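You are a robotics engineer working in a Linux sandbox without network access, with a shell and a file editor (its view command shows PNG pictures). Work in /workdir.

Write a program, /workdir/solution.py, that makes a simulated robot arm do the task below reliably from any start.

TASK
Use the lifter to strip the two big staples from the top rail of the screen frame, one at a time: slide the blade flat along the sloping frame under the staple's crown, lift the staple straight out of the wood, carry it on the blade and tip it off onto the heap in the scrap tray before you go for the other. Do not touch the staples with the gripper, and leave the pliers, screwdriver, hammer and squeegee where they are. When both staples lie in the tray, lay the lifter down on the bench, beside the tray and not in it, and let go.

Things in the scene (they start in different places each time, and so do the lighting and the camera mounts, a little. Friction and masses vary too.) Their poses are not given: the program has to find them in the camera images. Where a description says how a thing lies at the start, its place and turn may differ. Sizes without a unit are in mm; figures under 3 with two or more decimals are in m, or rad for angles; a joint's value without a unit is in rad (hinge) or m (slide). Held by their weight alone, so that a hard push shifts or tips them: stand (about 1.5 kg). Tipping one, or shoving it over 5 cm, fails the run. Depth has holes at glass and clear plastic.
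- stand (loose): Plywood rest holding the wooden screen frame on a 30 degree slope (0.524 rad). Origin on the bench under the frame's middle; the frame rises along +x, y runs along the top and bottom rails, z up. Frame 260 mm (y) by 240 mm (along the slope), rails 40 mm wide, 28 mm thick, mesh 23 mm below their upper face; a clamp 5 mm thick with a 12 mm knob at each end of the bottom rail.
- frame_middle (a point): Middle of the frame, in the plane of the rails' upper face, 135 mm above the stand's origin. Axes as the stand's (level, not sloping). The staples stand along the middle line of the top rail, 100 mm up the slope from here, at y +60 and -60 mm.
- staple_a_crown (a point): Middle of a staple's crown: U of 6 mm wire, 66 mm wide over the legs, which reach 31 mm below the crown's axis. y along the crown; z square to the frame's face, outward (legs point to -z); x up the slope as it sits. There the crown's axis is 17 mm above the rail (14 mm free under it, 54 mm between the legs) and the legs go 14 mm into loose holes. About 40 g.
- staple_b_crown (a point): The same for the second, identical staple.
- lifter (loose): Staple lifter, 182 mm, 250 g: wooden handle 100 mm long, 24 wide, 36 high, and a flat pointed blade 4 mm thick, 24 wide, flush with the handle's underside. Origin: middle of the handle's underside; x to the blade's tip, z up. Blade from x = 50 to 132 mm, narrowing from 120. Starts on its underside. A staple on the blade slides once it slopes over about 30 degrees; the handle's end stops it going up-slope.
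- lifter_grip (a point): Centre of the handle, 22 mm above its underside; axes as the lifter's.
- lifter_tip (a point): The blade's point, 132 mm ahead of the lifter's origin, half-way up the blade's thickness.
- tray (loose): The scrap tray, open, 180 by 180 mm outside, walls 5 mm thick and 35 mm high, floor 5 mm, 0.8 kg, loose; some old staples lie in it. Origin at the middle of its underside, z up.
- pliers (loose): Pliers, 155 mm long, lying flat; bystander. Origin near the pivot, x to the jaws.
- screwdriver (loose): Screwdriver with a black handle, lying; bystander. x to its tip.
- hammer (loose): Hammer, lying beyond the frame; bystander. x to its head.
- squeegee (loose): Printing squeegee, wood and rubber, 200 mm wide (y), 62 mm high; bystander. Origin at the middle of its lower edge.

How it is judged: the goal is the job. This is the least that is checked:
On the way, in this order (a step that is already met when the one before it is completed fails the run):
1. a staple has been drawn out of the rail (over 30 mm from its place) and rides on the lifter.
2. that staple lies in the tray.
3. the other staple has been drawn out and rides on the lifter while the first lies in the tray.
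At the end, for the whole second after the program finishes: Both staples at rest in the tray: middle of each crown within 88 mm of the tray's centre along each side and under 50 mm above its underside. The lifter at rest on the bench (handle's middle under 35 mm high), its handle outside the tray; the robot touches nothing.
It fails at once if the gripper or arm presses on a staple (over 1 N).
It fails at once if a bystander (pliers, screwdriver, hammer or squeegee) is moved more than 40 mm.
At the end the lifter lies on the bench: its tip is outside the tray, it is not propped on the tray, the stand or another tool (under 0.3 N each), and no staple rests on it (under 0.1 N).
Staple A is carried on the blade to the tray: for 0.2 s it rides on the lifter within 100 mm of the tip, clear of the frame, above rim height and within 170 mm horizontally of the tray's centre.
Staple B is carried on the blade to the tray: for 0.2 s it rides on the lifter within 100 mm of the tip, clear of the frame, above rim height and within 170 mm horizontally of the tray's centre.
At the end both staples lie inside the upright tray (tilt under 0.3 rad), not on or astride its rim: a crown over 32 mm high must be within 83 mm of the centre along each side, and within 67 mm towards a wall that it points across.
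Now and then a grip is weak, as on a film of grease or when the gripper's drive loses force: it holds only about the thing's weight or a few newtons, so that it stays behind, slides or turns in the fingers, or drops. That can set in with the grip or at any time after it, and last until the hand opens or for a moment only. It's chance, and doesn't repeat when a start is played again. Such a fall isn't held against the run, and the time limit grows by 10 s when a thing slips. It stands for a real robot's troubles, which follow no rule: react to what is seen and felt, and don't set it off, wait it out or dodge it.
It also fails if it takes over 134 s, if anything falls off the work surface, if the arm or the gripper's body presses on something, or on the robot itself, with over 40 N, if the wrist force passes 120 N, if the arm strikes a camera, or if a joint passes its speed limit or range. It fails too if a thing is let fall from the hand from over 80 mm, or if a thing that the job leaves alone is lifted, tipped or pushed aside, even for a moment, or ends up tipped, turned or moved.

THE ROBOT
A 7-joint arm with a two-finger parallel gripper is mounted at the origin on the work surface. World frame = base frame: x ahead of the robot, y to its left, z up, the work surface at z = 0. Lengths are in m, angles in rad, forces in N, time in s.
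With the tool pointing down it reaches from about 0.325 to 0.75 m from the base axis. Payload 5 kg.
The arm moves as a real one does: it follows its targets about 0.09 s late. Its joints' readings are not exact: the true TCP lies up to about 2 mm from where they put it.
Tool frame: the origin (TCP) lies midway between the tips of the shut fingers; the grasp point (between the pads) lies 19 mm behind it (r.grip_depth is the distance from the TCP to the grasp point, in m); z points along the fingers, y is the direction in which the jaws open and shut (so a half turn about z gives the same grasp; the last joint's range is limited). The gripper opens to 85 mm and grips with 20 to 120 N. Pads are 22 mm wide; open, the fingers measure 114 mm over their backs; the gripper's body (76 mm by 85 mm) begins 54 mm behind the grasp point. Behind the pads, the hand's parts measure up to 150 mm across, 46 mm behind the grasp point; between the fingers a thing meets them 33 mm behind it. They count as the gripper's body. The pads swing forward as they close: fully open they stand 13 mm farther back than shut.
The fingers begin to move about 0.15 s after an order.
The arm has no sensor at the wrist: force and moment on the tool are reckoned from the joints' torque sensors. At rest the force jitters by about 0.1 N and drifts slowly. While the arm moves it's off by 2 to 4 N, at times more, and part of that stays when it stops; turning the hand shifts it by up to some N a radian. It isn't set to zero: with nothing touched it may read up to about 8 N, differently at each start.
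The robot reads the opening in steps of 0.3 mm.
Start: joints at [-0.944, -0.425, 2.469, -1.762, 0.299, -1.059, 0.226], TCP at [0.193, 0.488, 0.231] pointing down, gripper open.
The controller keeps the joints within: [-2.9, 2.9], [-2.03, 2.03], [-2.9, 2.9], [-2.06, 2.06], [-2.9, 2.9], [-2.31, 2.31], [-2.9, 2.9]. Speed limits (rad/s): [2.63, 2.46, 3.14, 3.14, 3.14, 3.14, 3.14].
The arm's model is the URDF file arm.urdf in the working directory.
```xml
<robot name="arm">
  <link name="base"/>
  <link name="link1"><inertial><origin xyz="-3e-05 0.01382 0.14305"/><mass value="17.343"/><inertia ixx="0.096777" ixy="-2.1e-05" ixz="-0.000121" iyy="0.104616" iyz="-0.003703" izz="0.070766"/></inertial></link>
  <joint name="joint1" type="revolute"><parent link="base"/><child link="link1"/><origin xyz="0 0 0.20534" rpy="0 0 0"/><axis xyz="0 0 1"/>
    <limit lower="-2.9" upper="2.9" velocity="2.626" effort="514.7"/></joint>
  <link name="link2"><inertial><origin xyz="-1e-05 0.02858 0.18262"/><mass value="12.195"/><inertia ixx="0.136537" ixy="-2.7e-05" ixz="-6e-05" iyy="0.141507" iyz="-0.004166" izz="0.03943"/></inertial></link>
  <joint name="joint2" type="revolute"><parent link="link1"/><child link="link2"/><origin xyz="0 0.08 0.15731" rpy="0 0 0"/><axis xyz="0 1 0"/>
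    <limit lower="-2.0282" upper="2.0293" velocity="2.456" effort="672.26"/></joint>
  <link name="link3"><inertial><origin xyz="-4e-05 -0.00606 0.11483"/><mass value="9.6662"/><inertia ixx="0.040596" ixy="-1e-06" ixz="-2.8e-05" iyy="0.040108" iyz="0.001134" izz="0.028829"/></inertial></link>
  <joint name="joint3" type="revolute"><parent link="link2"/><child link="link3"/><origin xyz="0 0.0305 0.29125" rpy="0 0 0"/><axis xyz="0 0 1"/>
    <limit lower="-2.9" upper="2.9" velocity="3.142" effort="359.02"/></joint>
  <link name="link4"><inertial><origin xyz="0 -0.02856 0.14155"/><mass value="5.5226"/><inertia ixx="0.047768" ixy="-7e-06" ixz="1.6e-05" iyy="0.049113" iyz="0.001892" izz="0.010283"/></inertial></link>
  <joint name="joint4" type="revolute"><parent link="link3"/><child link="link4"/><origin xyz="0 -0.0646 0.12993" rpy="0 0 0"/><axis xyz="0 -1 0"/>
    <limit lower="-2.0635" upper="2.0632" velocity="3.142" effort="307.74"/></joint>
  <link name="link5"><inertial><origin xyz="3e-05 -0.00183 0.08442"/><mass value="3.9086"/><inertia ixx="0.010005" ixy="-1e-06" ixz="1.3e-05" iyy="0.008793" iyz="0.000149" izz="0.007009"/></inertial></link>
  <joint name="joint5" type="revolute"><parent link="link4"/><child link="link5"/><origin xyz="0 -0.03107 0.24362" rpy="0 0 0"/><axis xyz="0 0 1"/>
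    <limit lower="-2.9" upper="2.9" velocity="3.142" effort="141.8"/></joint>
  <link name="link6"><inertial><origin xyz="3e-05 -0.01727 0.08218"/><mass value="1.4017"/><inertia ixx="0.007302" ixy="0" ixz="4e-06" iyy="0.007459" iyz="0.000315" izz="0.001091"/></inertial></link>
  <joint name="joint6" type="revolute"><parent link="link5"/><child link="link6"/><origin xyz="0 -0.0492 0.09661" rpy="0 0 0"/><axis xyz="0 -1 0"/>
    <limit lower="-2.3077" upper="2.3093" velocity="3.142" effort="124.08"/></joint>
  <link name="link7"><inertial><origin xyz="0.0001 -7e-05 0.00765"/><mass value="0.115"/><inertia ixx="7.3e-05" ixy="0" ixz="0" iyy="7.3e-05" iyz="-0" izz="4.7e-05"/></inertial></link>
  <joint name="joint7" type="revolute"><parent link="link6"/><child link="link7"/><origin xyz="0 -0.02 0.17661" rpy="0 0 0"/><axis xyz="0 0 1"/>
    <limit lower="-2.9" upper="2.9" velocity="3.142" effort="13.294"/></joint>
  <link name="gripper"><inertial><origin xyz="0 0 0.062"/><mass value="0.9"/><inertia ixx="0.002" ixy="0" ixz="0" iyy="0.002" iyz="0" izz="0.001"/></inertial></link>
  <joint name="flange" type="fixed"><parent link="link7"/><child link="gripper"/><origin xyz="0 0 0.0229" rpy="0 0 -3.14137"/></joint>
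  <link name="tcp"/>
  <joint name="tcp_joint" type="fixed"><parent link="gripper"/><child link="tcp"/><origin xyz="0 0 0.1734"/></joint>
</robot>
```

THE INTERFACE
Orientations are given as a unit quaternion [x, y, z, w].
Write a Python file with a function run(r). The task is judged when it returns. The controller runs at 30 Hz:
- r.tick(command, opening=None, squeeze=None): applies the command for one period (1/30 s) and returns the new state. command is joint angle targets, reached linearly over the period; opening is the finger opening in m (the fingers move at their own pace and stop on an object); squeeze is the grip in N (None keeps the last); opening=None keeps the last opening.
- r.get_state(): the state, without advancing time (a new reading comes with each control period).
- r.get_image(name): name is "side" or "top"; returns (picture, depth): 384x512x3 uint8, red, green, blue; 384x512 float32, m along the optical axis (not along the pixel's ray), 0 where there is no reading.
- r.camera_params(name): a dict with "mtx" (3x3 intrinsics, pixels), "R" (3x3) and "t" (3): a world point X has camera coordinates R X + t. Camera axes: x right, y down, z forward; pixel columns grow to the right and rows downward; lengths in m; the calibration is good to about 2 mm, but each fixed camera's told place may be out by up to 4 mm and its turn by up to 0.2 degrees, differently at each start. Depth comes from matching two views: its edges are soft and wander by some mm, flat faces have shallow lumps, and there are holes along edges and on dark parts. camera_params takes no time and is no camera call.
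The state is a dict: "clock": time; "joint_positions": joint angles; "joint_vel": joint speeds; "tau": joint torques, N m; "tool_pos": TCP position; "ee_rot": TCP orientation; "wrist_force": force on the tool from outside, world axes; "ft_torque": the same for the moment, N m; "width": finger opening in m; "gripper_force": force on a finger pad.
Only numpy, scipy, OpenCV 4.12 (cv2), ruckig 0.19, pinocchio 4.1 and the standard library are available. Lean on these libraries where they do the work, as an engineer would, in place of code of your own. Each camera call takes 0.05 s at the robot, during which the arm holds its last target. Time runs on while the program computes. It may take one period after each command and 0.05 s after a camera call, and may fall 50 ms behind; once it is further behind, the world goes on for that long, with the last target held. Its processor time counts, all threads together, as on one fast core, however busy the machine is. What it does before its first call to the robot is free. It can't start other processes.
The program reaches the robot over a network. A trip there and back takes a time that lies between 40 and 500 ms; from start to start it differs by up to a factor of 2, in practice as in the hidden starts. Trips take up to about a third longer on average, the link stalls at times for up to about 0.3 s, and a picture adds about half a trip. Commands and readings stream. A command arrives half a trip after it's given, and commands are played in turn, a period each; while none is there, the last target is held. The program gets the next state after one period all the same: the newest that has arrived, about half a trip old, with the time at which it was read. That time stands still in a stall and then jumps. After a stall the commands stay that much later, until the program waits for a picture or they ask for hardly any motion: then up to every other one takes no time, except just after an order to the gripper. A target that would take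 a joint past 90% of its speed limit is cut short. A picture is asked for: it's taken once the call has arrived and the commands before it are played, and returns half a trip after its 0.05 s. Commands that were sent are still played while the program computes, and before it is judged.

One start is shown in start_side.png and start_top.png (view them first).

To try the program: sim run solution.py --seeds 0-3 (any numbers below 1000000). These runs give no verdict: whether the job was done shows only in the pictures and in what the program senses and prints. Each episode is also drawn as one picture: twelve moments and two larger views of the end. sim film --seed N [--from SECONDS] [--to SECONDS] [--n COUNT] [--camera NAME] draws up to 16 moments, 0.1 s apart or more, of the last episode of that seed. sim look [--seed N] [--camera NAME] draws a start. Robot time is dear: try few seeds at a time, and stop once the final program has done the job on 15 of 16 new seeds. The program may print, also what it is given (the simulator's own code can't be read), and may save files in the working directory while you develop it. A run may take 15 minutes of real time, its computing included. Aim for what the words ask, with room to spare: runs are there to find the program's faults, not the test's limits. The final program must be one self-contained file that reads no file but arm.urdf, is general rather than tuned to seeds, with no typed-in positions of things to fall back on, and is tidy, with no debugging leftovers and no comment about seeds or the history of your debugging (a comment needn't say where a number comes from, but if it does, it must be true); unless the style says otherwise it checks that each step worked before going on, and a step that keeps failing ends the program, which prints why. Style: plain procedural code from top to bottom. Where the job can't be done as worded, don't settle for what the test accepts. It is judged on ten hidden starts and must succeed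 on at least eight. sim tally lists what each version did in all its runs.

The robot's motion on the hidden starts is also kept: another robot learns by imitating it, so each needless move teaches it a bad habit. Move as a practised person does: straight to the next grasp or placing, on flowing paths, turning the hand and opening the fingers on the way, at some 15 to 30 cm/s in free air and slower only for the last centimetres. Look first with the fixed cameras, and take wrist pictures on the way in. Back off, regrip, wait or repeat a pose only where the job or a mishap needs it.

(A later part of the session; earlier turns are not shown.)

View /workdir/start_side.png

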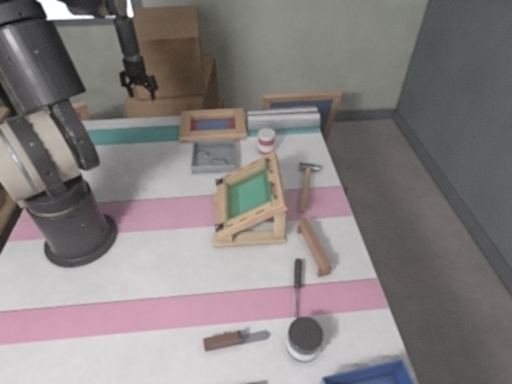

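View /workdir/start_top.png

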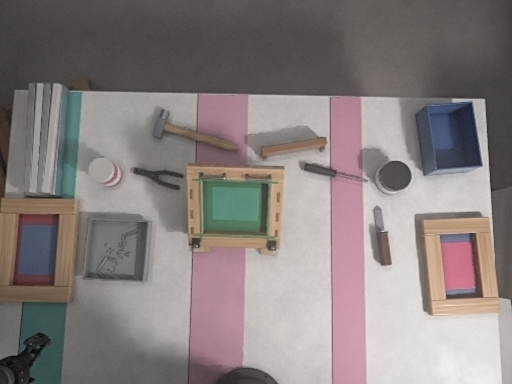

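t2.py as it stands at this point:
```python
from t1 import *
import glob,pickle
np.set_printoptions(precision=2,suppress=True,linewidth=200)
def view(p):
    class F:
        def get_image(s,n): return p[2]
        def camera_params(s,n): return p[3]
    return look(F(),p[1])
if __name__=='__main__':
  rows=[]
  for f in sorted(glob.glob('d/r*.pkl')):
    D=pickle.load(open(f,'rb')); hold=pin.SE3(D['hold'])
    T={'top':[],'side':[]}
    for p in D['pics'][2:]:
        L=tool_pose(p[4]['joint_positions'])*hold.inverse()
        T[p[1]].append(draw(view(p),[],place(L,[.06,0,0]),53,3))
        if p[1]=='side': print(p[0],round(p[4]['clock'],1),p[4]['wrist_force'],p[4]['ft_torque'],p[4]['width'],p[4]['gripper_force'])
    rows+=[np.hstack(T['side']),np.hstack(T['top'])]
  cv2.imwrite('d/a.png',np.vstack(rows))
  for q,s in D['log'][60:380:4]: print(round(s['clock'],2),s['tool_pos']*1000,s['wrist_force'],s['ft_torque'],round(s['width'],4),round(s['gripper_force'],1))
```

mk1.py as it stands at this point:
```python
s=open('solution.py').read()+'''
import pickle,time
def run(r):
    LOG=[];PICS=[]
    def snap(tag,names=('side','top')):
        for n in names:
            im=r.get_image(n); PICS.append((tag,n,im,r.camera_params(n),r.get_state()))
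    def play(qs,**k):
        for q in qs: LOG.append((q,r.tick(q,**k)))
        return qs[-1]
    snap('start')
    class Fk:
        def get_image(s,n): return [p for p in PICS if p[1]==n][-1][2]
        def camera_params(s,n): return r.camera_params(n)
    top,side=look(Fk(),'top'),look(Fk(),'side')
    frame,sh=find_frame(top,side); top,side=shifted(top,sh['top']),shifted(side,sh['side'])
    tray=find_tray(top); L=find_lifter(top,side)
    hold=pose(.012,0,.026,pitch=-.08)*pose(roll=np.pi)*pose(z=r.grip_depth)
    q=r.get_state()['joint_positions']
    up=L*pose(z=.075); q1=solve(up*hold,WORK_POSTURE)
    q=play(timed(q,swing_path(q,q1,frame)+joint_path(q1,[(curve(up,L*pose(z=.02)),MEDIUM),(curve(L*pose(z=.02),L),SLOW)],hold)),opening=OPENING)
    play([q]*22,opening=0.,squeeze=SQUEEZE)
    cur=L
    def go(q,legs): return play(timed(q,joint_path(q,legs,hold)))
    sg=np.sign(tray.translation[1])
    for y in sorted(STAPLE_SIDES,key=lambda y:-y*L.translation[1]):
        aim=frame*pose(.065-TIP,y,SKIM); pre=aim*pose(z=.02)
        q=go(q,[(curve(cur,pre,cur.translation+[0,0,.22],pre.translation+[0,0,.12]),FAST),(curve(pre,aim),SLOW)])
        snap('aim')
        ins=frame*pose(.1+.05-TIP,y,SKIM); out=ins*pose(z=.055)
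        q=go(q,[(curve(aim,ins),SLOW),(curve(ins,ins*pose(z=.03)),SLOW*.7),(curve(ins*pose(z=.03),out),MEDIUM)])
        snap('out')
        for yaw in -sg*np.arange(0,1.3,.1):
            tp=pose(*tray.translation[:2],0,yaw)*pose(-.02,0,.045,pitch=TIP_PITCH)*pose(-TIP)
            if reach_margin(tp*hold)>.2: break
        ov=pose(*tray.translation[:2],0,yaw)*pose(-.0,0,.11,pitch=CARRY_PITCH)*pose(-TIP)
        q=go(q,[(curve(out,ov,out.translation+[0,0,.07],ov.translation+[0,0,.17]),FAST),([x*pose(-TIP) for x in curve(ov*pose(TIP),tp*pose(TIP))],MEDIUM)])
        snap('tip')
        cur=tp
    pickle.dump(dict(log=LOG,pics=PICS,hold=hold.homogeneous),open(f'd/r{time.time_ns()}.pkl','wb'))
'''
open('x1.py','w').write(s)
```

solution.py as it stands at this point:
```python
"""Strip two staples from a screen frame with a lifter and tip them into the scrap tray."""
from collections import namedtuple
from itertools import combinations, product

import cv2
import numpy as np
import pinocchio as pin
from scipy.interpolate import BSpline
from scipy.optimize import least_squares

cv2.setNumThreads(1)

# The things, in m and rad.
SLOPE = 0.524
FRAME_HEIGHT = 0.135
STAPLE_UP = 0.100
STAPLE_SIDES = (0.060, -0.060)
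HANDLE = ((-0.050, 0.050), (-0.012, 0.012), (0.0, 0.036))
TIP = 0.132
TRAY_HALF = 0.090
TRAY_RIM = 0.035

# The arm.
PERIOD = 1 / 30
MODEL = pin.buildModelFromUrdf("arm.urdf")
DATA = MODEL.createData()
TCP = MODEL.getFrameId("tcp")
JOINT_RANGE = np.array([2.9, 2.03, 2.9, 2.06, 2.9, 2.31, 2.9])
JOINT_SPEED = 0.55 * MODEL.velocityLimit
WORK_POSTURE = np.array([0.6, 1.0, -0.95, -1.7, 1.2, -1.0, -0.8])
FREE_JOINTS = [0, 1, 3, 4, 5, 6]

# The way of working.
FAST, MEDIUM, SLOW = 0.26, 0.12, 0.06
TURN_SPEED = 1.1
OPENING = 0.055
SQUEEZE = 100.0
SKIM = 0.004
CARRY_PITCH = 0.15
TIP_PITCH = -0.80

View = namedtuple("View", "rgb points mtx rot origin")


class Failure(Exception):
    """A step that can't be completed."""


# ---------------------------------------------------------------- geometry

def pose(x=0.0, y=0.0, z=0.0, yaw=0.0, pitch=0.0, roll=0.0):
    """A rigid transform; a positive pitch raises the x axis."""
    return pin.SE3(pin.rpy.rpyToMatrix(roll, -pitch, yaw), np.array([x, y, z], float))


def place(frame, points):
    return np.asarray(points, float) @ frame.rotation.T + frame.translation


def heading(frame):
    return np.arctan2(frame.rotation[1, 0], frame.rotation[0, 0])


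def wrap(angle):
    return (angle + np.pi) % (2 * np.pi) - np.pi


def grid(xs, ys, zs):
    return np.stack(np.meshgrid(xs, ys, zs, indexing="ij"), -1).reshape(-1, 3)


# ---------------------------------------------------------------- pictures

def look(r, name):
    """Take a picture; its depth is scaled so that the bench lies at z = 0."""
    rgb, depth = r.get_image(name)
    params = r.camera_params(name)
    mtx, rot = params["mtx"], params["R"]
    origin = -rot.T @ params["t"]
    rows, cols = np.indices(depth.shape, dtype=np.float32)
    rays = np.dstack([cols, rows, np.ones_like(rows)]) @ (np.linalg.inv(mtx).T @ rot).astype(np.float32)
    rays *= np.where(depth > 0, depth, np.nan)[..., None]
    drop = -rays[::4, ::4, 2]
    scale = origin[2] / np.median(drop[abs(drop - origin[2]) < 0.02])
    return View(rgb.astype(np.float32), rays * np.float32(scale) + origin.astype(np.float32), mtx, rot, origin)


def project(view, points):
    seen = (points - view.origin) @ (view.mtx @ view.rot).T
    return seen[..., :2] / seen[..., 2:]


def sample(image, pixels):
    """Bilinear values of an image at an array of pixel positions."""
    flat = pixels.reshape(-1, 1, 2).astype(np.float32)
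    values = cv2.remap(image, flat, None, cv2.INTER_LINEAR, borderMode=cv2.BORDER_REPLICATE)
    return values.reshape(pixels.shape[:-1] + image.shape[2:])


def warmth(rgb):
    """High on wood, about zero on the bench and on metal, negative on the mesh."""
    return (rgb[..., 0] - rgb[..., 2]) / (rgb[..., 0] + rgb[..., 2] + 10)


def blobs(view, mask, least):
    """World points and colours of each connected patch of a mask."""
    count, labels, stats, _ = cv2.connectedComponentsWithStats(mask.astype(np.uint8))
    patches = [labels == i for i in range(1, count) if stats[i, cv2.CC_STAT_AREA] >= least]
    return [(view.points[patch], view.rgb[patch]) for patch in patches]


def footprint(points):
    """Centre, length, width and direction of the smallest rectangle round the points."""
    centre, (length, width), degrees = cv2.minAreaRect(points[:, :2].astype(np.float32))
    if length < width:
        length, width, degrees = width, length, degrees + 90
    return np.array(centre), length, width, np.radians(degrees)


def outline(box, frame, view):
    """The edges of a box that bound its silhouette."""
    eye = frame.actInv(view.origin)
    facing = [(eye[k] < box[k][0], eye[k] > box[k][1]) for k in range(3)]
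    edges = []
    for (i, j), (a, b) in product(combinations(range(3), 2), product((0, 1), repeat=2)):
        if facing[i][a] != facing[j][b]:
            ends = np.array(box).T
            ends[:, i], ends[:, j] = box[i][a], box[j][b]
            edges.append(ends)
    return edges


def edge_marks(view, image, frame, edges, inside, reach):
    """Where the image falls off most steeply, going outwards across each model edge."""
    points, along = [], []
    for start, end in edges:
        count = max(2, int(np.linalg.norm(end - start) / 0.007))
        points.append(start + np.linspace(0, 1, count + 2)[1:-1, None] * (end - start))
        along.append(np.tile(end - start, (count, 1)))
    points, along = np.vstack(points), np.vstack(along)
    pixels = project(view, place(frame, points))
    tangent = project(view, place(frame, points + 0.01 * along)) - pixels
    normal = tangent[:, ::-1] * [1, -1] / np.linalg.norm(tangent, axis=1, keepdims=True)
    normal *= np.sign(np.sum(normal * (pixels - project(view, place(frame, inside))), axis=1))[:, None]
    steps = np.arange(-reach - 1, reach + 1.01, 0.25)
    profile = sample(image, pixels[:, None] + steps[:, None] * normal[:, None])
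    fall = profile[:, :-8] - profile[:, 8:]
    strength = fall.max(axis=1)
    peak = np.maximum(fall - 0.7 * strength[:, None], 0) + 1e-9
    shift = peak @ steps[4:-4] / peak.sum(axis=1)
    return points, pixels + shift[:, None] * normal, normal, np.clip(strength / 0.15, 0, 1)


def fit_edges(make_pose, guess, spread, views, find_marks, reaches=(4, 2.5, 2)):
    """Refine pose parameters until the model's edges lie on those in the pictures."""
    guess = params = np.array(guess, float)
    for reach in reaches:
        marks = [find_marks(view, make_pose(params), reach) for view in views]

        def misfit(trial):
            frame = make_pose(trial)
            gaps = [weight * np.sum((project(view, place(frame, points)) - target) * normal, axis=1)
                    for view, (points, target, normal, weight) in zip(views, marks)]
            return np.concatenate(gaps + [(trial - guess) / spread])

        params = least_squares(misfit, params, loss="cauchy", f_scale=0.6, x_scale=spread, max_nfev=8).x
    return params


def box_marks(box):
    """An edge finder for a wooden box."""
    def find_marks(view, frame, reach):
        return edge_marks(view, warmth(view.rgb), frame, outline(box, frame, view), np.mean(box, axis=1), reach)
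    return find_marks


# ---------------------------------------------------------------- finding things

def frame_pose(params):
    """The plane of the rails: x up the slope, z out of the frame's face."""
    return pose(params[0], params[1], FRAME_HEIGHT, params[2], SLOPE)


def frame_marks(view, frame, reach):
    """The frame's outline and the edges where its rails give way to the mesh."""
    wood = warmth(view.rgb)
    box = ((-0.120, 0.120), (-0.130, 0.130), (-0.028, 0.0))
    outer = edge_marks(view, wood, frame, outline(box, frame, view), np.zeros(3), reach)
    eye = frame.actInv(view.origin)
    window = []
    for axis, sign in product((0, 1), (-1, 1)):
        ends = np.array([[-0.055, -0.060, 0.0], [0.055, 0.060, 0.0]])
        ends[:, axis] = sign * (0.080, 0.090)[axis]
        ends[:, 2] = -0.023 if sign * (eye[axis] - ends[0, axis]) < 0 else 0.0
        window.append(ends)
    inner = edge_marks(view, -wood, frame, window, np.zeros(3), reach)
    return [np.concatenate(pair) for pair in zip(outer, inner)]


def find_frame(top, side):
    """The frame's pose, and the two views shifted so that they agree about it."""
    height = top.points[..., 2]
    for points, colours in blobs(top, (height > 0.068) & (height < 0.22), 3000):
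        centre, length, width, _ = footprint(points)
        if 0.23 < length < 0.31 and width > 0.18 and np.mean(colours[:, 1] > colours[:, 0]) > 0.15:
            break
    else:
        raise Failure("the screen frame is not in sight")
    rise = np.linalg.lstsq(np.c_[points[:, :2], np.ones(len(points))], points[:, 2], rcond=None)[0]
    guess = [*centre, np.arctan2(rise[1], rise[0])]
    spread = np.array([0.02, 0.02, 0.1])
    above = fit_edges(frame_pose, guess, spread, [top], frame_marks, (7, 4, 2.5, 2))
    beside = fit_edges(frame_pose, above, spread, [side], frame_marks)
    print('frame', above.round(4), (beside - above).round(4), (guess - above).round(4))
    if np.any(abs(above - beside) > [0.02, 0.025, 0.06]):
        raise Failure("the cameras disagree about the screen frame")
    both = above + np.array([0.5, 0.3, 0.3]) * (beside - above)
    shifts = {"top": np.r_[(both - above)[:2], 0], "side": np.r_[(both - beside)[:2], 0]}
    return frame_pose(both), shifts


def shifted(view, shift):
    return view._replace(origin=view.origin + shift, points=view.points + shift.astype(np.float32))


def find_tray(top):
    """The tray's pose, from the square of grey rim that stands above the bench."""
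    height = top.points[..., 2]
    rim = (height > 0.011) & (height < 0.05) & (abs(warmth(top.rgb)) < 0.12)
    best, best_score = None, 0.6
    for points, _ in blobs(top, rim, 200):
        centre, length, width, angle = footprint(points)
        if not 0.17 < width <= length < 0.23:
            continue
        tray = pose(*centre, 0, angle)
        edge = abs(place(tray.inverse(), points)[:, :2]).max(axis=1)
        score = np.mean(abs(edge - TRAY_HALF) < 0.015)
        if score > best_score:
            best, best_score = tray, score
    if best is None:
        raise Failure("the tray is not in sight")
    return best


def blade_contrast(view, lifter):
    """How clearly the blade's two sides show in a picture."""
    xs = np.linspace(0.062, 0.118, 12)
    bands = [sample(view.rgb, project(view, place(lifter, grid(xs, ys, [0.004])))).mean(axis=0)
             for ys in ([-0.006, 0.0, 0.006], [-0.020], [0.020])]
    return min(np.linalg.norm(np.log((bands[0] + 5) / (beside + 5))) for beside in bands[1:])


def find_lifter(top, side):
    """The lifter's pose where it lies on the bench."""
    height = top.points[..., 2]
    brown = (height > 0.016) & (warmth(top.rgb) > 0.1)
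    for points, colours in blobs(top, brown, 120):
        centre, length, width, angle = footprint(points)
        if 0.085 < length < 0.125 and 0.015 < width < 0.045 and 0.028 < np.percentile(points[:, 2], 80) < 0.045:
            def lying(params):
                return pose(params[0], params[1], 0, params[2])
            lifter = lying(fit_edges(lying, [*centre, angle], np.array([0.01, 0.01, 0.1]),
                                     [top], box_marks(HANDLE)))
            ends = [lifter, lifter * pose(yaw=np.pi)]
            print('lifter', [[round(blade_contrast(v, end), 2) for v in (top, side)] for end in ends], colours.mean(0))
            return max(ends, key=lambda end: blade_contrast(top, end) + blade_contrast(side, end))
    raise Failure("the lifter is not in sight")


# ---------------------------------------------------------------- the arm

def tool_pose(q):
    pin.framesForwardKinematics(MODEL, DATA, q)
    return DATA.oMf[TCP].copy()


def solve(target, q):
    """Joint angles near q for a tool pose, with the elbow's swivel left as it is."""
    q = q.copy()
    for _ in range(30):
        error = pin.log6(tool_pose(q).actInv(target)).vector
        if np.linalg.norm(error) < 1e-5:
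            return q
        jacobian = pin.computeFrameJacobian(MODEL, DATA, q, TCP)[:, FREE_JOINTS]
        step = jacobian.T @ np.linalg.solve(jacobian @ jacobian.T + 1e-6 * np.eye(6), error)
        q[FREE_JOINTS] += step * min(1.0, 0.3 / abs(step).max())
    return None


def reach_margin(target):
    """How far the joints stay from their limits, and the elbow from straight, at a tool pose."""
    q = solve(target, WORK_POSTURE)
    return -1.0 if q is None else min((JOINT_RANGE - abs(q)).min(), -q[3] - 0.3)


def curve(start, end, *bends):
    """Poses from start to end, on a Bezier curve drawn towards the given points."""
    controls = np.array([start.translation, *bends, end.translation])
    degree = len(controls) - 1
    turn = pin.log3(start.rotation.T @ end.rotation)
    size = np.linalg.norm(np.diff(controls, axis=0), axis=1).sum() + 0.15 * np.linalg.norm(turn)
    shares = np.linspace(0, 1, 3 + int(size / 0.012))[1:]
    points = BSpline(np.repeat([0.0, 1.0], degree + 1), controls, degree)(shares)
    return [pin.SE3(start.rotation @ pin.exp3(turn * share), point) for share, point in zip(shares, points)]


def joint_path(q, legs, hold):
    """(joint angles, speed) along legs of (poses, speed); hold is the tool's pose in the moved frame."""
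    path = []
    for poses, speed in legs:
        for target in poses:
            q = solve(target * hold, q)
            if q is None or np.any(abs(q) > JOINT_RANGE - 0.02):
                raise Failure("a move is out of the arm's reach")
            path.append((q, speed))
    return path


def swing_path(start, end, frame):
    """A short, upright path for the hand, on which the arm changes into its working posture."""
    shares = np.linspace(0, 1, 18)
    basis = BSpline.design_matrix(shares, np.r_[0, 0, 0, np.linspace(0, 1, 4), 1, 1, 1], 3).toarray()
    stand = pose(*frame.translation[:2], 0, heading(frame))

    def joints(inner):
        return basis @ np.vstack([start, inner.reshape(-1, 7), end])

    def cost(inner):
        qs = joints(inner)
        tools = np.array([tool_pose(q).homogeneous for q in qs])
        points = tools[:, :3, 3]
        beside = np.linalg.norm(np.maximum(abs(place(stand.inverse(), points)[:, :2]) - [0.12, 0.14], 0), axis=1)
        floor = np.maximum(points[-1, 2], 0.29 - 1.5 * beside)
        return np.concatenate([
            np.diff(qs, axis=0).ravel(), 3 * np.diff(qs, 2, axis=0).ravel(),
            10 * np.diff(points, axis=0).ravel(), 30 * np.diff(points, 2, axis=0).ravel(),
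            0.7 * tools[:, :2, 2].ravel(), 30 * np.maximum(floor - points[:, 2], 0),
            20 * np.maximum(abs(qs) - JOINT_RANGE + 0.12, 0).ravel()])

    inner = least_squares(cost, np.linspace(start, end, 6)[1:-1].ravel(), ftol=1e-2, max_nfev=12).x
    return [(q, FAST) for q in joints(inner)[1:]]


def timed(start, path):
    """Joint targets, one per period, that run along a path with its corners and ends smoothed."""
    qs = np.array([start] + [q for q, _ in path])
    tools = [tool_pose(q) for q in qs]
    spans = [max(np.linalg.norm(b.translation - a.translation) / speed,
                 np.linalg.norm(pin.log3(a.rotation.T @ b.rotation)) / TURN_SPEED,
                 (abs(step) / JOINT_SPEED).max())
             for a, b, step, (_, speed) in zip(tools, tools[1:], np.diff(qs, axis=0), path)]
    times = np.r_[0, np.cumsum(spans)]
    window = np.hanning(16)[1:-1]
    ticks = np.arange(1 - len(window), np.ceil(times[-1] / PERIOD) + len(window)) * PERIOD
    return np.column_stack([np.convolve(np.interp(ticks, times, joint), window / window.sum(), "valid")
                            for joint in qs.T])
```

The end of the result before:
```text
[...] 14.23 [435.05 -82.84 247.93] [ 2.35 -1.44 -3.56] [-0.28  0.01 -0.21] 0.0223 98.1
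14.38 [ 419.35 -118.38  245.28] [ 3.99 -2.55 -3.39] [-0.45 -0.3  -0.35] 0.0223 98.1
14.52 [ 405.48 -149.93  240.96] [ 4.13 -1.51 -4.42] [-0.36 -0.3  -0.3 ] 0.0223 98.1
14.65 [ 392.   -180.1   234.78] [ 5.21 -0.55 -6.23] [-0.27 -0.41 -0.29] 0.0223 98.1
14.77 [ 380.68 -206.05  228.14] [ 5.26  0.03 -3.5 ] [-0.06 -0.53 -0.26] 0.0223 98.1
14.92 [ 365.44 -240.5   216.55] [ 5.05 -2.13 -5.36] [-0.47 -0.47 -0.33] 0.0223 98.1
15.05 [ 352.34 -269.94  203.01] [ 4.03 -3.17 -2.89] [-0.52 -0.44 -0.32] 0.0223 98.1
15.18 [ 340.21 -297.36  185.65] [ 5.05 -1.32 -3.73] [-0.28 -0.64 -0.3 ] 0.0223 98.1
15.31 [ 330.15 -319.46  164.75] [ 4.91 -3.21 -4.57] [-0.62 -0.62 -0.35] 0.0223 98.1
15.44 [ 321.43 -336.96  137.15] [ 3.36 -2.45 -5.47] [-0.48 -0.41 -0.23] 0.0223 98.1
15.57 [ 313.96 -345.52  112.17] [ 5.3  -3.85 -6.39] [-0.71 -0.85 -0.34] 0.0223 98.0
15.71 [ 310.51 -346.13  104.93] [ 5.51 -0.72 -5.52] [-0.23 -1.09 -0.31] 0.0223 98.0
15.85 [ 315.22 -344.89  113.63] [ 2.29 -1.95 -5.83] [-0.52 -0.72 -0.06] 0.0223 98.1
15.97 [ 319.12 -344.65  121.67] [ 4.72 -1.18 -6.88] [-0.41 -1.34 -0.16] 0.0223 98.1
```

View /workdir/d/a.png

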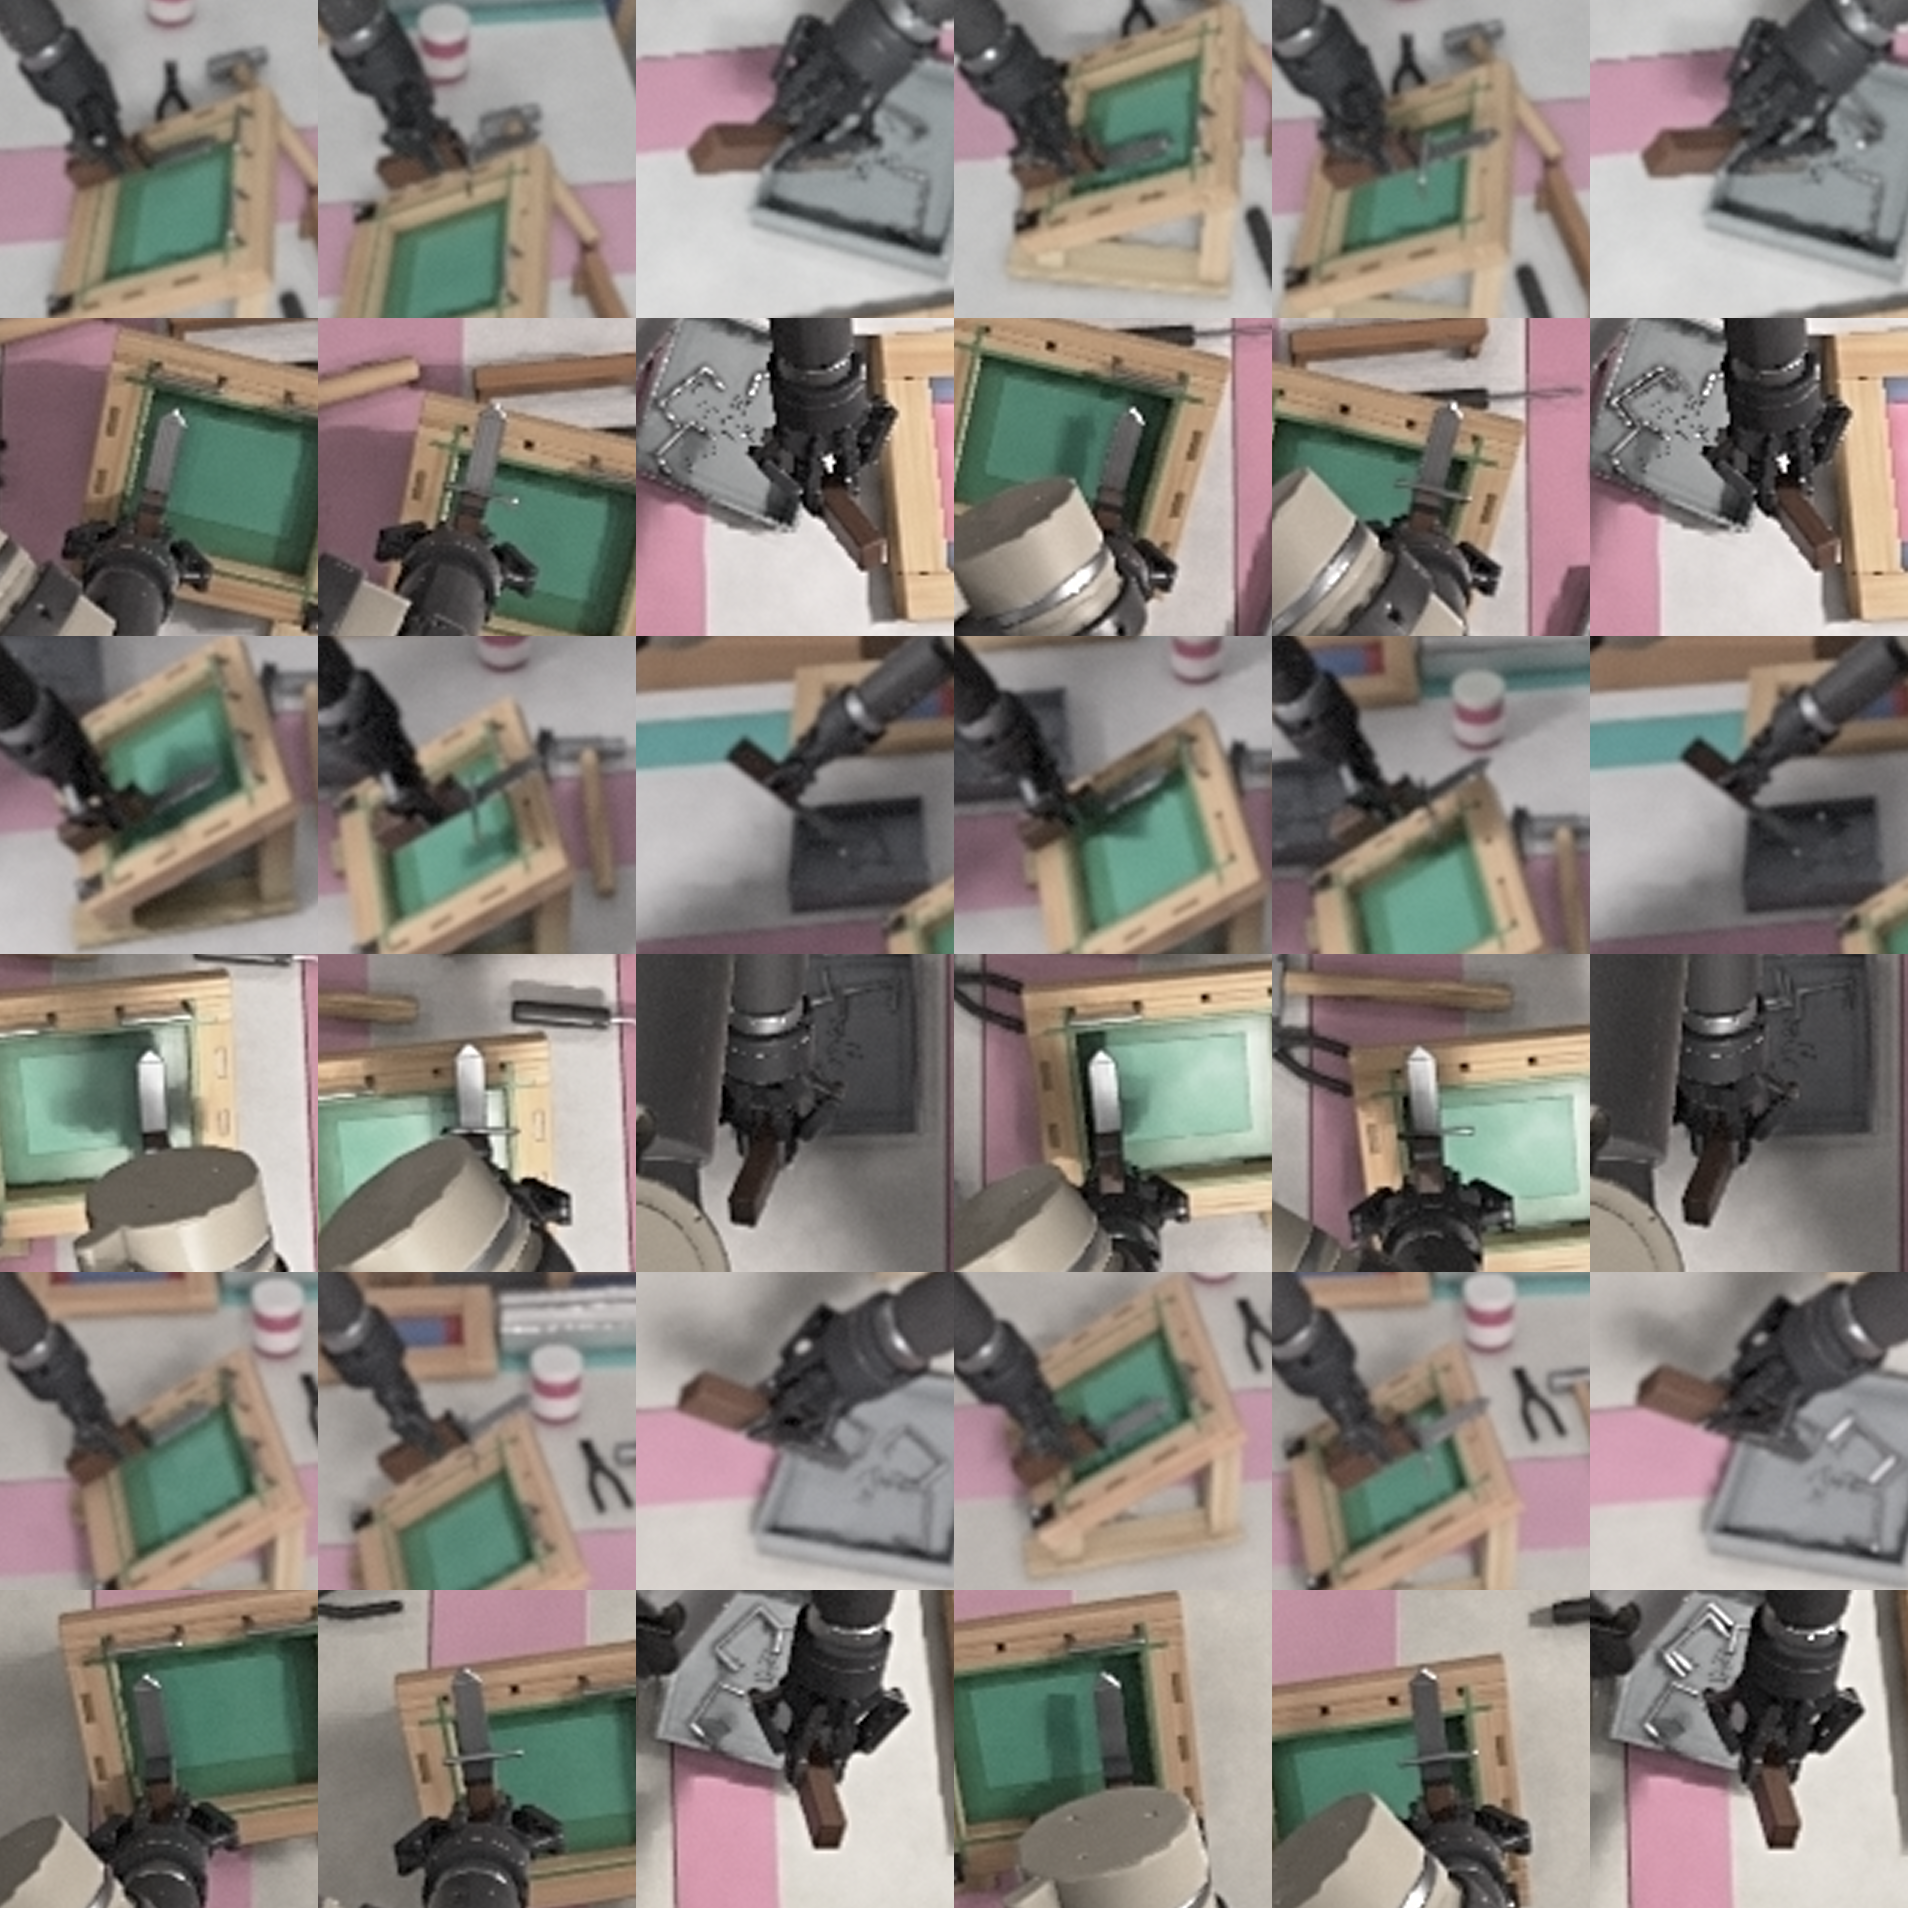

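```bash
cd /workdir; cat > t3.py <<'E'
from t2 import *
for f in sorted(glob.glob('d/r*.pkl'))[-3:]:
    D=pickle.load(open(f,'rb'))
    C=np.array([tool_pose(q).translation for q,s in D['log']])*1000; Mx=np.array([s['tool_pos'] for q,s in D['log']])*1000
    t=np.array([s['clock'] for q,s in D['log']])
    Q=np.array([q for q,s in D['log']]);Qm=np.array([s['joint_positions'] for q,s in D['log']])
    Cd=np.vstack([np.linspace(a,b,30) for a,b in zip(C,C[1:])])
    im=np.full((500,1900,3),255,np.uint8)
    dev=np.array([np.linalg.norm(Cd[max(0,i-25)*30:i*30+30]-m,axis=1).min() for i,m in enumerate(Mx)])
    print(f); print(np.round(dev[:330:3],1))
for i in range(45,115,2): print(i,C[i].round(),Mx[i].round(),Q[i],Qm[i])
E
python3 t3.py
```

```text
d/r1799214416200811711.pkl
[0.  0.  0.  0.  0.4 3.4 6.3 6.4 2.9 1.  0.5 1.6 1.9 1.9 2.1 2.3 0.4 0.3 0.1 0.2 0.5 0.5 0.6 1.3 2.1 3.9 8.1 9.4 5.5 1.3 3.9 3.  0.4 1.4 1.3 0.5 0.3 0.6 0.6 0.6 1.2 0.7 0.6 0.6 0.6 0.8 4.6 5.2 2.6
 0.9 3.  3.3 3.3 3.2 3.1 3.1 3.  2.9 2.8 2.8 2.8 3.  3.  2.  0.9 1.5 1.8 1.  0.5 0.5 0.5 0.6 1.1 1.6 1.5 1.2 1.1 1.1 1.  0.6 0.2 0.  0.  0.  0.1 0.3 1.1 1.7 1.2 0.6 1.2 0.9 0.1 1.2 1.4 0.1 0.1 0.1
 0.  1.5 2.7 3.3 2.2 1.7 3.2 3.  2.  1.6 1.4 1.5]
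d/r1799214416508052093.pkl
[0.  0.  0.  0.  0.  0.7 1.9 2.5 1.7 0.6 0.3 0.2 0.2 0.1 0.1 0.1 0.7 1.  1.  1.  1.  1.  0.9 0.9 0.8 0.7 0.7 0.6 0.6 0.6 0.6 0.5 0.6 0.9 1.2 1.6 1.9 2.  2.  2.1 2.1 2.1 2.1 2.7 5.1 6.1 4.1 0.3 2.4
 2.  0.3 1.  0.8 0.2 0.2 0.4 0.4 0.5 1.  0.6 0.6 0.6 0.6 0.3 1.5 3.7 3.1 1.  2.  2.4 1.9 1.7 1.8 2.  2.3 2.4 2.8 3.8 5.9 8.5 8.6 5.6 2.5 0.1 0.1 0.  0.  0.  0.1 0.7 1.  0.6 0.2 0.2 0.1 0.2 0.3 0.3
 0.1 0.  0.  0.  0.1 0.2 1.2 0.4 0.8 1.3 0.9 0.1]
d/r1799214417207288271.pkl
[0.  0.  0.  0.  0.  0.1 2.3 5.9 7.3 4.  1.4 0.6 1.5 2.4 1.4 1.4 1.7 1.2 0.8 0.4 0.1 0.4 0.4 0.4 1.  1.7 2.8 6.9 9.1 7.1 2.3 3.1 3.5 0.8 1.1 1.4 0.8 0.1 0.5 0.6 1.2 0.7 0.6 0.6 0.6 0.6 0.5 3.2 5.6
 4.2 0.6 1.5 2.  1.6 1.4 1.6 2.1 2.4 2.4 2.1 1.1 0.3 1.1 0.8 0.8 0.  0.  0.  0.  0.  0.1 0.2 0.1 0.1 0.1 0.1 0.1 0.2 0.2 0.  0.1 0.1 0.1 0.1 0.1 0.1 0.5 1.5 1.4 0.3 1.1 1.1 0.3 0.8 0.1 0.1 0.1 0.1
 0.3 1.3 2.4 3.1 2.1 0.7 2.6 2.4 2.  1.8 1.1 1.4]
45 [354. 366. 204.] [295. 400. 265.] [ 0.55  0.45  0.33 -1.58  0.04 -1.15  0.13] [ 0.06  0.18  1.12 -1.85 -0.05 -1.13  0.16]
47 [363. 361. 193.] [303. 396. 258.] [ 0.62  0.51  0.21 -1.53  0.08 -1.15  0.13] [ 0.14  0.22  1.01 -1.82 -0.06 -1.13  0.16]
49 [372. 356. 182.] [310. 392. 251.] [ 0.68  0.57  0.1  -1.47  0.14 -1.16  0.13] [ 0.2   0.25  0.91 -1.79 -0.06 -1.13  0.16]
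51 [381. 351. 170.] [320. 387. 241.] [ 0.73  0.63 -0.02 -1.42  0.2  -1.17  0.12] [ 0.28  0.29  0.78 -1.75 -0.05 -1.14  0.15]
53 [391. 347. 158.] [328. 382. 233.] [ 0.78  0.7  -0.13 -1.36  0.27 -1.18  0.12] [ 0.36  0.33  0.66 -1.71 -0.04 -1.14  0.15]
55 [400. 343. 146.] [337. 377. 224.] [ 0.83  0.77 -0.25 -1.31  0.35 -1.19  0.11] [ 0.43  0.37  0.55 -1.67 -0.02 -1.14  0.14]
57 [410. 340. 135.] [346. 371. 214.] [ 0.87  0.85 -0.36 -1.26  0.44 -1.2   0.11] [ 0.49  0.41  0.43 -1.63  0.01 -1.14  0.14]
59 [419. 336. 124.] [355. 366. 204.] [ 0.91  0.92 -0.48 -1.21  0.54 -1.22  0.1 ] [ 0.56  0.46  0.32 -1.58  0.04 -1.15  0.13]
61 [429. 333. 113.] [360. 363. 197.] [ 0.94  1.01 -0.59 -1.16  0.64 -1.24  0.1 ] [ 0.6   0.49  0.25 -1.54  0.07 -1.15  0.13]
63 [438. 331. 103.] [371. 357. 183.] [ 0.96  1.09 -0.7  -1.12  0.74 -1.26  0.09] [ 0.68  0.56  0.1  -1.48  0.14 -1.16  0.13]
65 [445. 330.  93.] [381. 352. 170.] [ 0.98  1.16 -0.8  -1.09  0.83 -1.28  0.09] [ 0.74  0.63 -0.03 -1.42  0.21 -1.17  0.12]
67 [451. 330.  84.] [389. 348. 160.] [ 0.99  1.22 -0.88 -1.07  0.91 -1.3   0.08] [ 0.78  0.69 -0.13 -1.37  0.27 -1.18  0.12]
69 [454. 330.  76.] [399. 344. 148.] [ 1.    1.26 -0.93 -1.05  0.96 -1.3   0.08] [ 0.83  0.76 -0.24 -1.31  0.35 -1.19  0.11]
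71 [455. 330.  67.] [406. 341. 138.] [ 1.    1.28 -0.95 -1.05  0.98 -1.3   0.07] [ 0.86  0.82 -0.33 -1.27  0.42 -1.2   0.11]
73 [456. 330.  59.] [419. 337. 123.] [ 1.    1.3  -0.95 -1.05  1.   -1.29  0.07] [ 0.91  0.93 -0.49 -1.2   0.55 -1.22  0.1 ]
75 [456. 330.  51.] [428. 333. 111.] [ 1.    1.31 -0.95 -1.05  1.01 -1.28  0.06] [ 0.94  1.01 -0.6  -1.16  0.65 -1.24  0.1 ]
77 [456. 330.  43.] [437. 330. 100.] [ 1.    1.32 -0.95 -1.06  1.02 -1.27  0.06] [ 0.97  1.09 -0.71 -1.12  0.75 -1.26  0.09]
79 [456. 330.  36.] [444. 327.  89.] [ 1.    1.34 -0.95 -1.06  1.03 -1.26  0.05] [ 0.99  1.17 -0.81 -1.09  0.83 -1.28  0.09]
81 [456. 330.  29.] [449. 324.  77.] [ 1.    1.35 -0.95 -1.06  1.04 -1.26  0.05] [ 1.    1.23 -0.89 -1.07  0.9  -1.3   0.08]
83 [456. 330.  24.] [452. 322.  67.] [ 1.    1.36 -0.95 -1.06  1.05 -1.25  0.04] [ 1.    1.28 -0.93 -1.06  0.95 -1.3   0.08]
85 [456. 330.  19.] [452. 322.  56.] [ 1.    1.36 -0.95 -1.06  1.05 -1.24  0.04] [ 1.01  1.3  -0.95 -1.05  0.98 -1.3   0.07]
87 [456. 330.  15.] [452. 324.  49.] [ 1.    1.37 -0.95 -1.06  1.06 -1.24  0.04] [ 1.01  1.32 -0.95 -1.05  1.   -1.29  0.07]
89 [456. 330.  12.] [453. 327.  46.] [ 1.    1.38 -0.95 -1.06  1.06 -1.24  0.04] [ 1.01  1.32 -0.95 -1.05  1.01 -1.28  0.06]
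91 [456. 330.  10.] [455. 331.  44.] [ 1.    1.38 -0.95 -1.06  1.06 -1.23  0.03] [ 1.    1.32 -0.95 -1.06  1.02 -1.27  0.06]
93 [456. 330.   8.] [457. 333.  41.] [ 1.    1.38 -0.95 -1.06  1.07 -1.23  0.03] [ 1.    1.33 -0.95 -1.06  1.03 -1.26  0.05]
95 [456. 330.   7.] [457. 333.  35.] [ 1.    1.38 -0.95 -1.06  1.07 -1.23  0.03] [ 1.    1.34 -0.95 -1.06  1.04 -1.26  0.05]
97 [456. 330.   7.] [457. 332.  29.] [ 1.    1.38 -0.95 -1.06  1.07 -1.23  0.03] [ 1.    1.35 -0.95 -1.06  1.04 -1.25  0.04]
99 [456. 330.   7.] [456. 331.  20.] [ 1.    1.38 -0.95 -1.06  1.07 -1.23  0.03] [ 1.    1.36 -0.95 -1.06  1.05 -1.24  0.04]
101 [456. 330.   7.] [455. 330.  15.] [ 1.    1.38 -0.95 -1.06  1.07 -1.23  0.03] [ 1.    1.37 -0.95 -1.06  1.06 -1.24  0.04]
103 [456. 330.   7.] [455. 329.  10.] [ 1.    1.38 -0.95 -1.06  1.07 -1.23  0.03] [ 1.    1.38 -0.95 -1.06  1.06 -1.24  0.04]
105 [456. 330.   7.] [455. 329.   7.] [ 1.    1.38 -0.95 -1.06  1.07 -1.23  0.03] [ 1.    1.38 -0.95 -1.06  1.06 -1.23  0.03]
107 [456. 330.   7.] [455. 329.   7.] [ 1.    1.38 -0.95 -1.06  1.07 -1.23  0.03] [ 1.    1.38 -0.95 -1.06  1.07 -1.23  0.03]
109 [456. 330.   7.] [455. 330.   7.] [ 1.    1.38 -0.95 -1.06  1.07 -1.23  0.03] [ 1.    1.38 -0.95 -1.06  1.07 -1.23  0.03]
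111 [456. 330.   7.] [456. 330.   8.] [ 1.    1.38 -0.95 -1.06  1.07 -1.23  0.03] [ 1.    1.38 -0.95 -1.06  1.07 -1.23  0.03]
113 [456. 330.   7.] [456. 330.   8.] [ 1.    1.38 -0.95 -1.06  1.07 -1.23  0.03] [ 1.    1.38 -0.95 -1.06  1.07 -1.23  0.03]
```

```bash
cd /workdir; python3 - <<'E'
s=open('solution.py').read()
i=s.index('def timed(')
s=s[:i]+'''def timed(start, path):
    """Joint targets, one per period, that run along a path with its corners and ends smoothed."""
    qs = np.array([start] + [q for q, _ in path])
    tools = [tool_pose(q) for q in qs]
    steps = abs(np.diff(qs, axis=0))
    spans = [max(np.linalg.norm(b.translation - a.translation) / speed,
                 np.linalg.norm(pin.log3(a.rotation.T @ b.rotation)) / TURN_SPEED,
                 (step / JOINT_SPEED).max(), 1e-3)
             for a, b, step, (_, speed) in zip(tools, tools[1:], steps, path)]
    # The heavy joints make the arm sway unless they gather and lose speed gently.
    travel = steps[:, :4].max(axis=1) + 1e-6
    rates = np.r_[0.25, travel / spans, 0.25]
    for i in [*range(len(travel)), *reversed(range(len(travel)))]:
        rates[i + 1] = min(rates[i + 1], np.sqrt(min(rates[i], rates[i + 2]) ** 2 + 2 * JOINT_ACCEL * travel[i]))
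    times = np.r_[0, np.cumsum(travel / rates[1:-1])]
    window = np.hanning(19)[1:-1]
    ticks = np.arange(2 - len(window), np.ceil(times[-1] / PERIOD) + len(window)) * PERIOD
    return np.column_stack([np.convolve(np.interp(ticks, times, joint), window / window.sum(), "valid")
                            for joint in qs.T])
'''
s=s.replace("JOINT_SPEED = 0.55 * MODEL.velocityLimit","JOINT_SPEED = 0.5 * MODEL.velocityLimit\nJOINT_ACCEL = 1.8")
s=s.replace("    print('frame', above.round(4), (beside - above).round(4), (guess - above).round(4))\n","")
s=s.replace("            print('lifter', [[round(blade_contrast(v, end), 2) for v in (top, side)] for end in ends], colours.mean(0))\n","")
open('solution.py','w').write(s)
s=open('mk1.py').read()
s=s.replace("""        ov=pose(*tray.translation[:2],0,yaw)*pose(-.0,0,.11,pitch=CARRY_PITCH)*pose(-TIP)
        q=go(q,[(curve(out,ov,out.translation+[0,0,.07],ov.translation+[0,0,.17]),FAST),([x*pose(-TIP) for x in curve(ov*pose(TIP),tp*pose(TIP))],MEDIUM)])
""","""        ov=pose(*(tp.translation+[0,0,.015]),yaw,-.1)
        q=go(q,[(curve(out,ov,out.translation+[-.02,0,.05],ov.translation+[0,0,.09]),FAST),(curve(ov,tp),MEDIUM)])
""").replace("pose(-.02,0,.045","pose(-.028,0,.045").replace("pose(z=.02)\n","pose(z=.025)\n")
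s=s.replace("    play([q]*22,opening=0.,squeeze=SQUEEZE)","    play([q]*14,opening=0.,squeeze=30.);play([q]*2,squeeze=SQUEEZE)")
s=s.replace("    pickle.dump(","""    w=np.array([(s['clock'],s['width'],s['gripper_force']) for _,s in LOG]); w=w[np.argmax(w[:,2]>80):]
    print('width',w[:,1].min(),w[:,1].max(),'force',w[:,2].min(),w[:,2].max(),'first',w[(w[:,2]<80)|(abs(w[:,1]-.0223)>.001)][:1],frame.translation)
    pickle.dump(""")
open('mk1.py','w').write(s)
E
python3 mk1.py; sim run x1.py --seeds 3-14 | grep -v drawn
```

```text
seed 3: ran (33.17 s, 0.07 s of it while the program computed)
  peaks (forces smoothed over 0.04 s; joint_speed as a share of its limit): {'wrist_N': 32.42, 'joint_speed': 0.39}
  printed:
    width 0.02232 0.022599 force 96.81641936302185 98.50352168083191 first [] [ 0.61020578 -0.04215019  0.135     ]
seed 4: ran (33.44 s, 0.05 s of it while the program computed)
  peaks (forces smoothed over 0.04 s; joint_speed as a share of its limit): {'wrist_N': 22.13, 'joint_speed': 0.41}
  printed:
    width 0.02232 0.02232 force 97.53166079521179 98.76174330711365 first [] [0.59660571 0.0041667  0.135     ]
seed 5: ran (30.24 s, 0.12 s of it while the program computed)
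  peaks (forces smoothed over 0.04 s; joint_speed as a share of its limit): {'wrist_N': 21.55, 'joint_speed': 0.51}
  printed:
    width 0.02232 0.022599 force 90.92546224594116 97.79945611953735 first [] [0.56531957 0.0371988  0.135     ]
seed 6: ran (33.44 s, 0.06 s of it while the program computed)
  peaks (forces smoothed over 0.04 s; joint_speed as a share of its limit): {'wrist_N': 30.48, 'joint_speed': 0.5}
  printed:
    width 0.02232 0.022599 force 97.1888530254364 98.63737106323242 first [] [0.5898044  0.03539225 0.135     ]
seed 7: ran (31.07 s, 0.11 s of it while the program computed)
  peaks (forces smoothed over 0.04 s; joint_speed as a share of its limit): {'wrist_N': 32.53, 'joint_speed': 0.43}
  printed:
    width 0.02232 0.022599 force 96.99730396270752 98.34117293357849 first [] [0.60452828 0.02567666 0.135     ]
seed 8: ran (31.56 s, 0.06 s of it while the program computed)
  peaks (forces smoothed over 0.04 s; joint_speed as a share of its limit): {'wrist_N': 22.12, 'joint_speed': 0.43}
  printed:
    width 0.02232 0.02232 force 97.47904300689697 101.27809882164001 first [] [ 0.57869511 -0.01857692  0.135     ]
seed 9: ran (30.6 s, 0.05 s of it while the program computed)
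  peaks (forces smoothed over 0.04 s; joint_speed as a share of its limit): {'wrist_N': 29.86, 'joint_speed': 0.5}
  printed:
    width 0.02232 0.022599 force 97.2705602645874 100.71181297302246 first [] [0.60923826 0.0051328  0.135     ]
seed 10: ran (33.38 s, 0.06 s of it while the program computed)
  peaks (forces smoothed over 0.04 s; joint_speed as a share of its limit): {'wrist_N': 32.15, 'joint_speed': 0.47}
  printed:
    width 0.0 0.023994 force 0.0 98.97105574607849 first [[7.10000000e+00 2.28780000e-02 7.52178454e+01]] [ 0.54953753 -0.02800497  0.135     ]
seed 11: ran (31.17 s, 0.06 s of it while the program computed)
  peaks (forces smoothed over 0.04 s; joint_speed as a share of its limit): {'wrist_N': 29.44, 'joint_speed': 0.5}
  printed:
    width 0.022041 0.023436000000000002 force 23.47117781639099 103.56443166732788 first [[7.2833000e+00 2.3436000e-02 3.1117546e+01]] [ 0.6176413 -0.0488343  0.135    ]
seed 12: ran (32.1 s, 0.07 s of it while the program computed)
  peaks (forces smoothed over 0.04 s; joint_speed as a share of its limit): {'wrist_N': 31.22, 'joint_speed': 0.43}
  printed:
    width 0.02232 0.022599 force 97.05297946929932 100.64354538917542 first [] [ 0.54292578 -0.00944894  0.135     ]
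seed 13: stopped at 1.02 s: the program stopped with an error, or used up its computing time (1.02 s)
  peaks (forces smoothed over 0.04 s; joint_speed as a share of its limit): {'wrist_N': 0.03, 'joint_speed': 0.0}
  printed:
    Traceback (most recent call last):
      File "/workdir/x1.py", line 378, in run
        tray=find_tray(top); L=find_lifter(top,side)
                               ~~~~~~~~~~~^^^^^^^^^^
      File "/workdir/x1.py", line 266, in find_lifter
        raise Failure("the lifter is not in sight")
    program.Failure: the lifter is not in sight
seed 14: stopped at 1.34 s: the program stopped with an error, or used up its computing time (1.34 s)
  peaks (forces smoothed over 0.04 s; joint_speed as a share of its limit): {'wrist_N': 0.03, 'joint_speed': 0.0}
  printed:
    Traceback (most recent call last):
      File "/workdir/x1.py", line 378, in run
        tray=find_tray(top); L=find_lifter(top,side)
                               ~~~~~~~~~~~^^^^^^^^^^
      File "/workdir/x1.py", line 266, in find_lifter
        raise Failure("the lifter is not in sight")
    program.Failure: the lifter is not in sight
12 run
```

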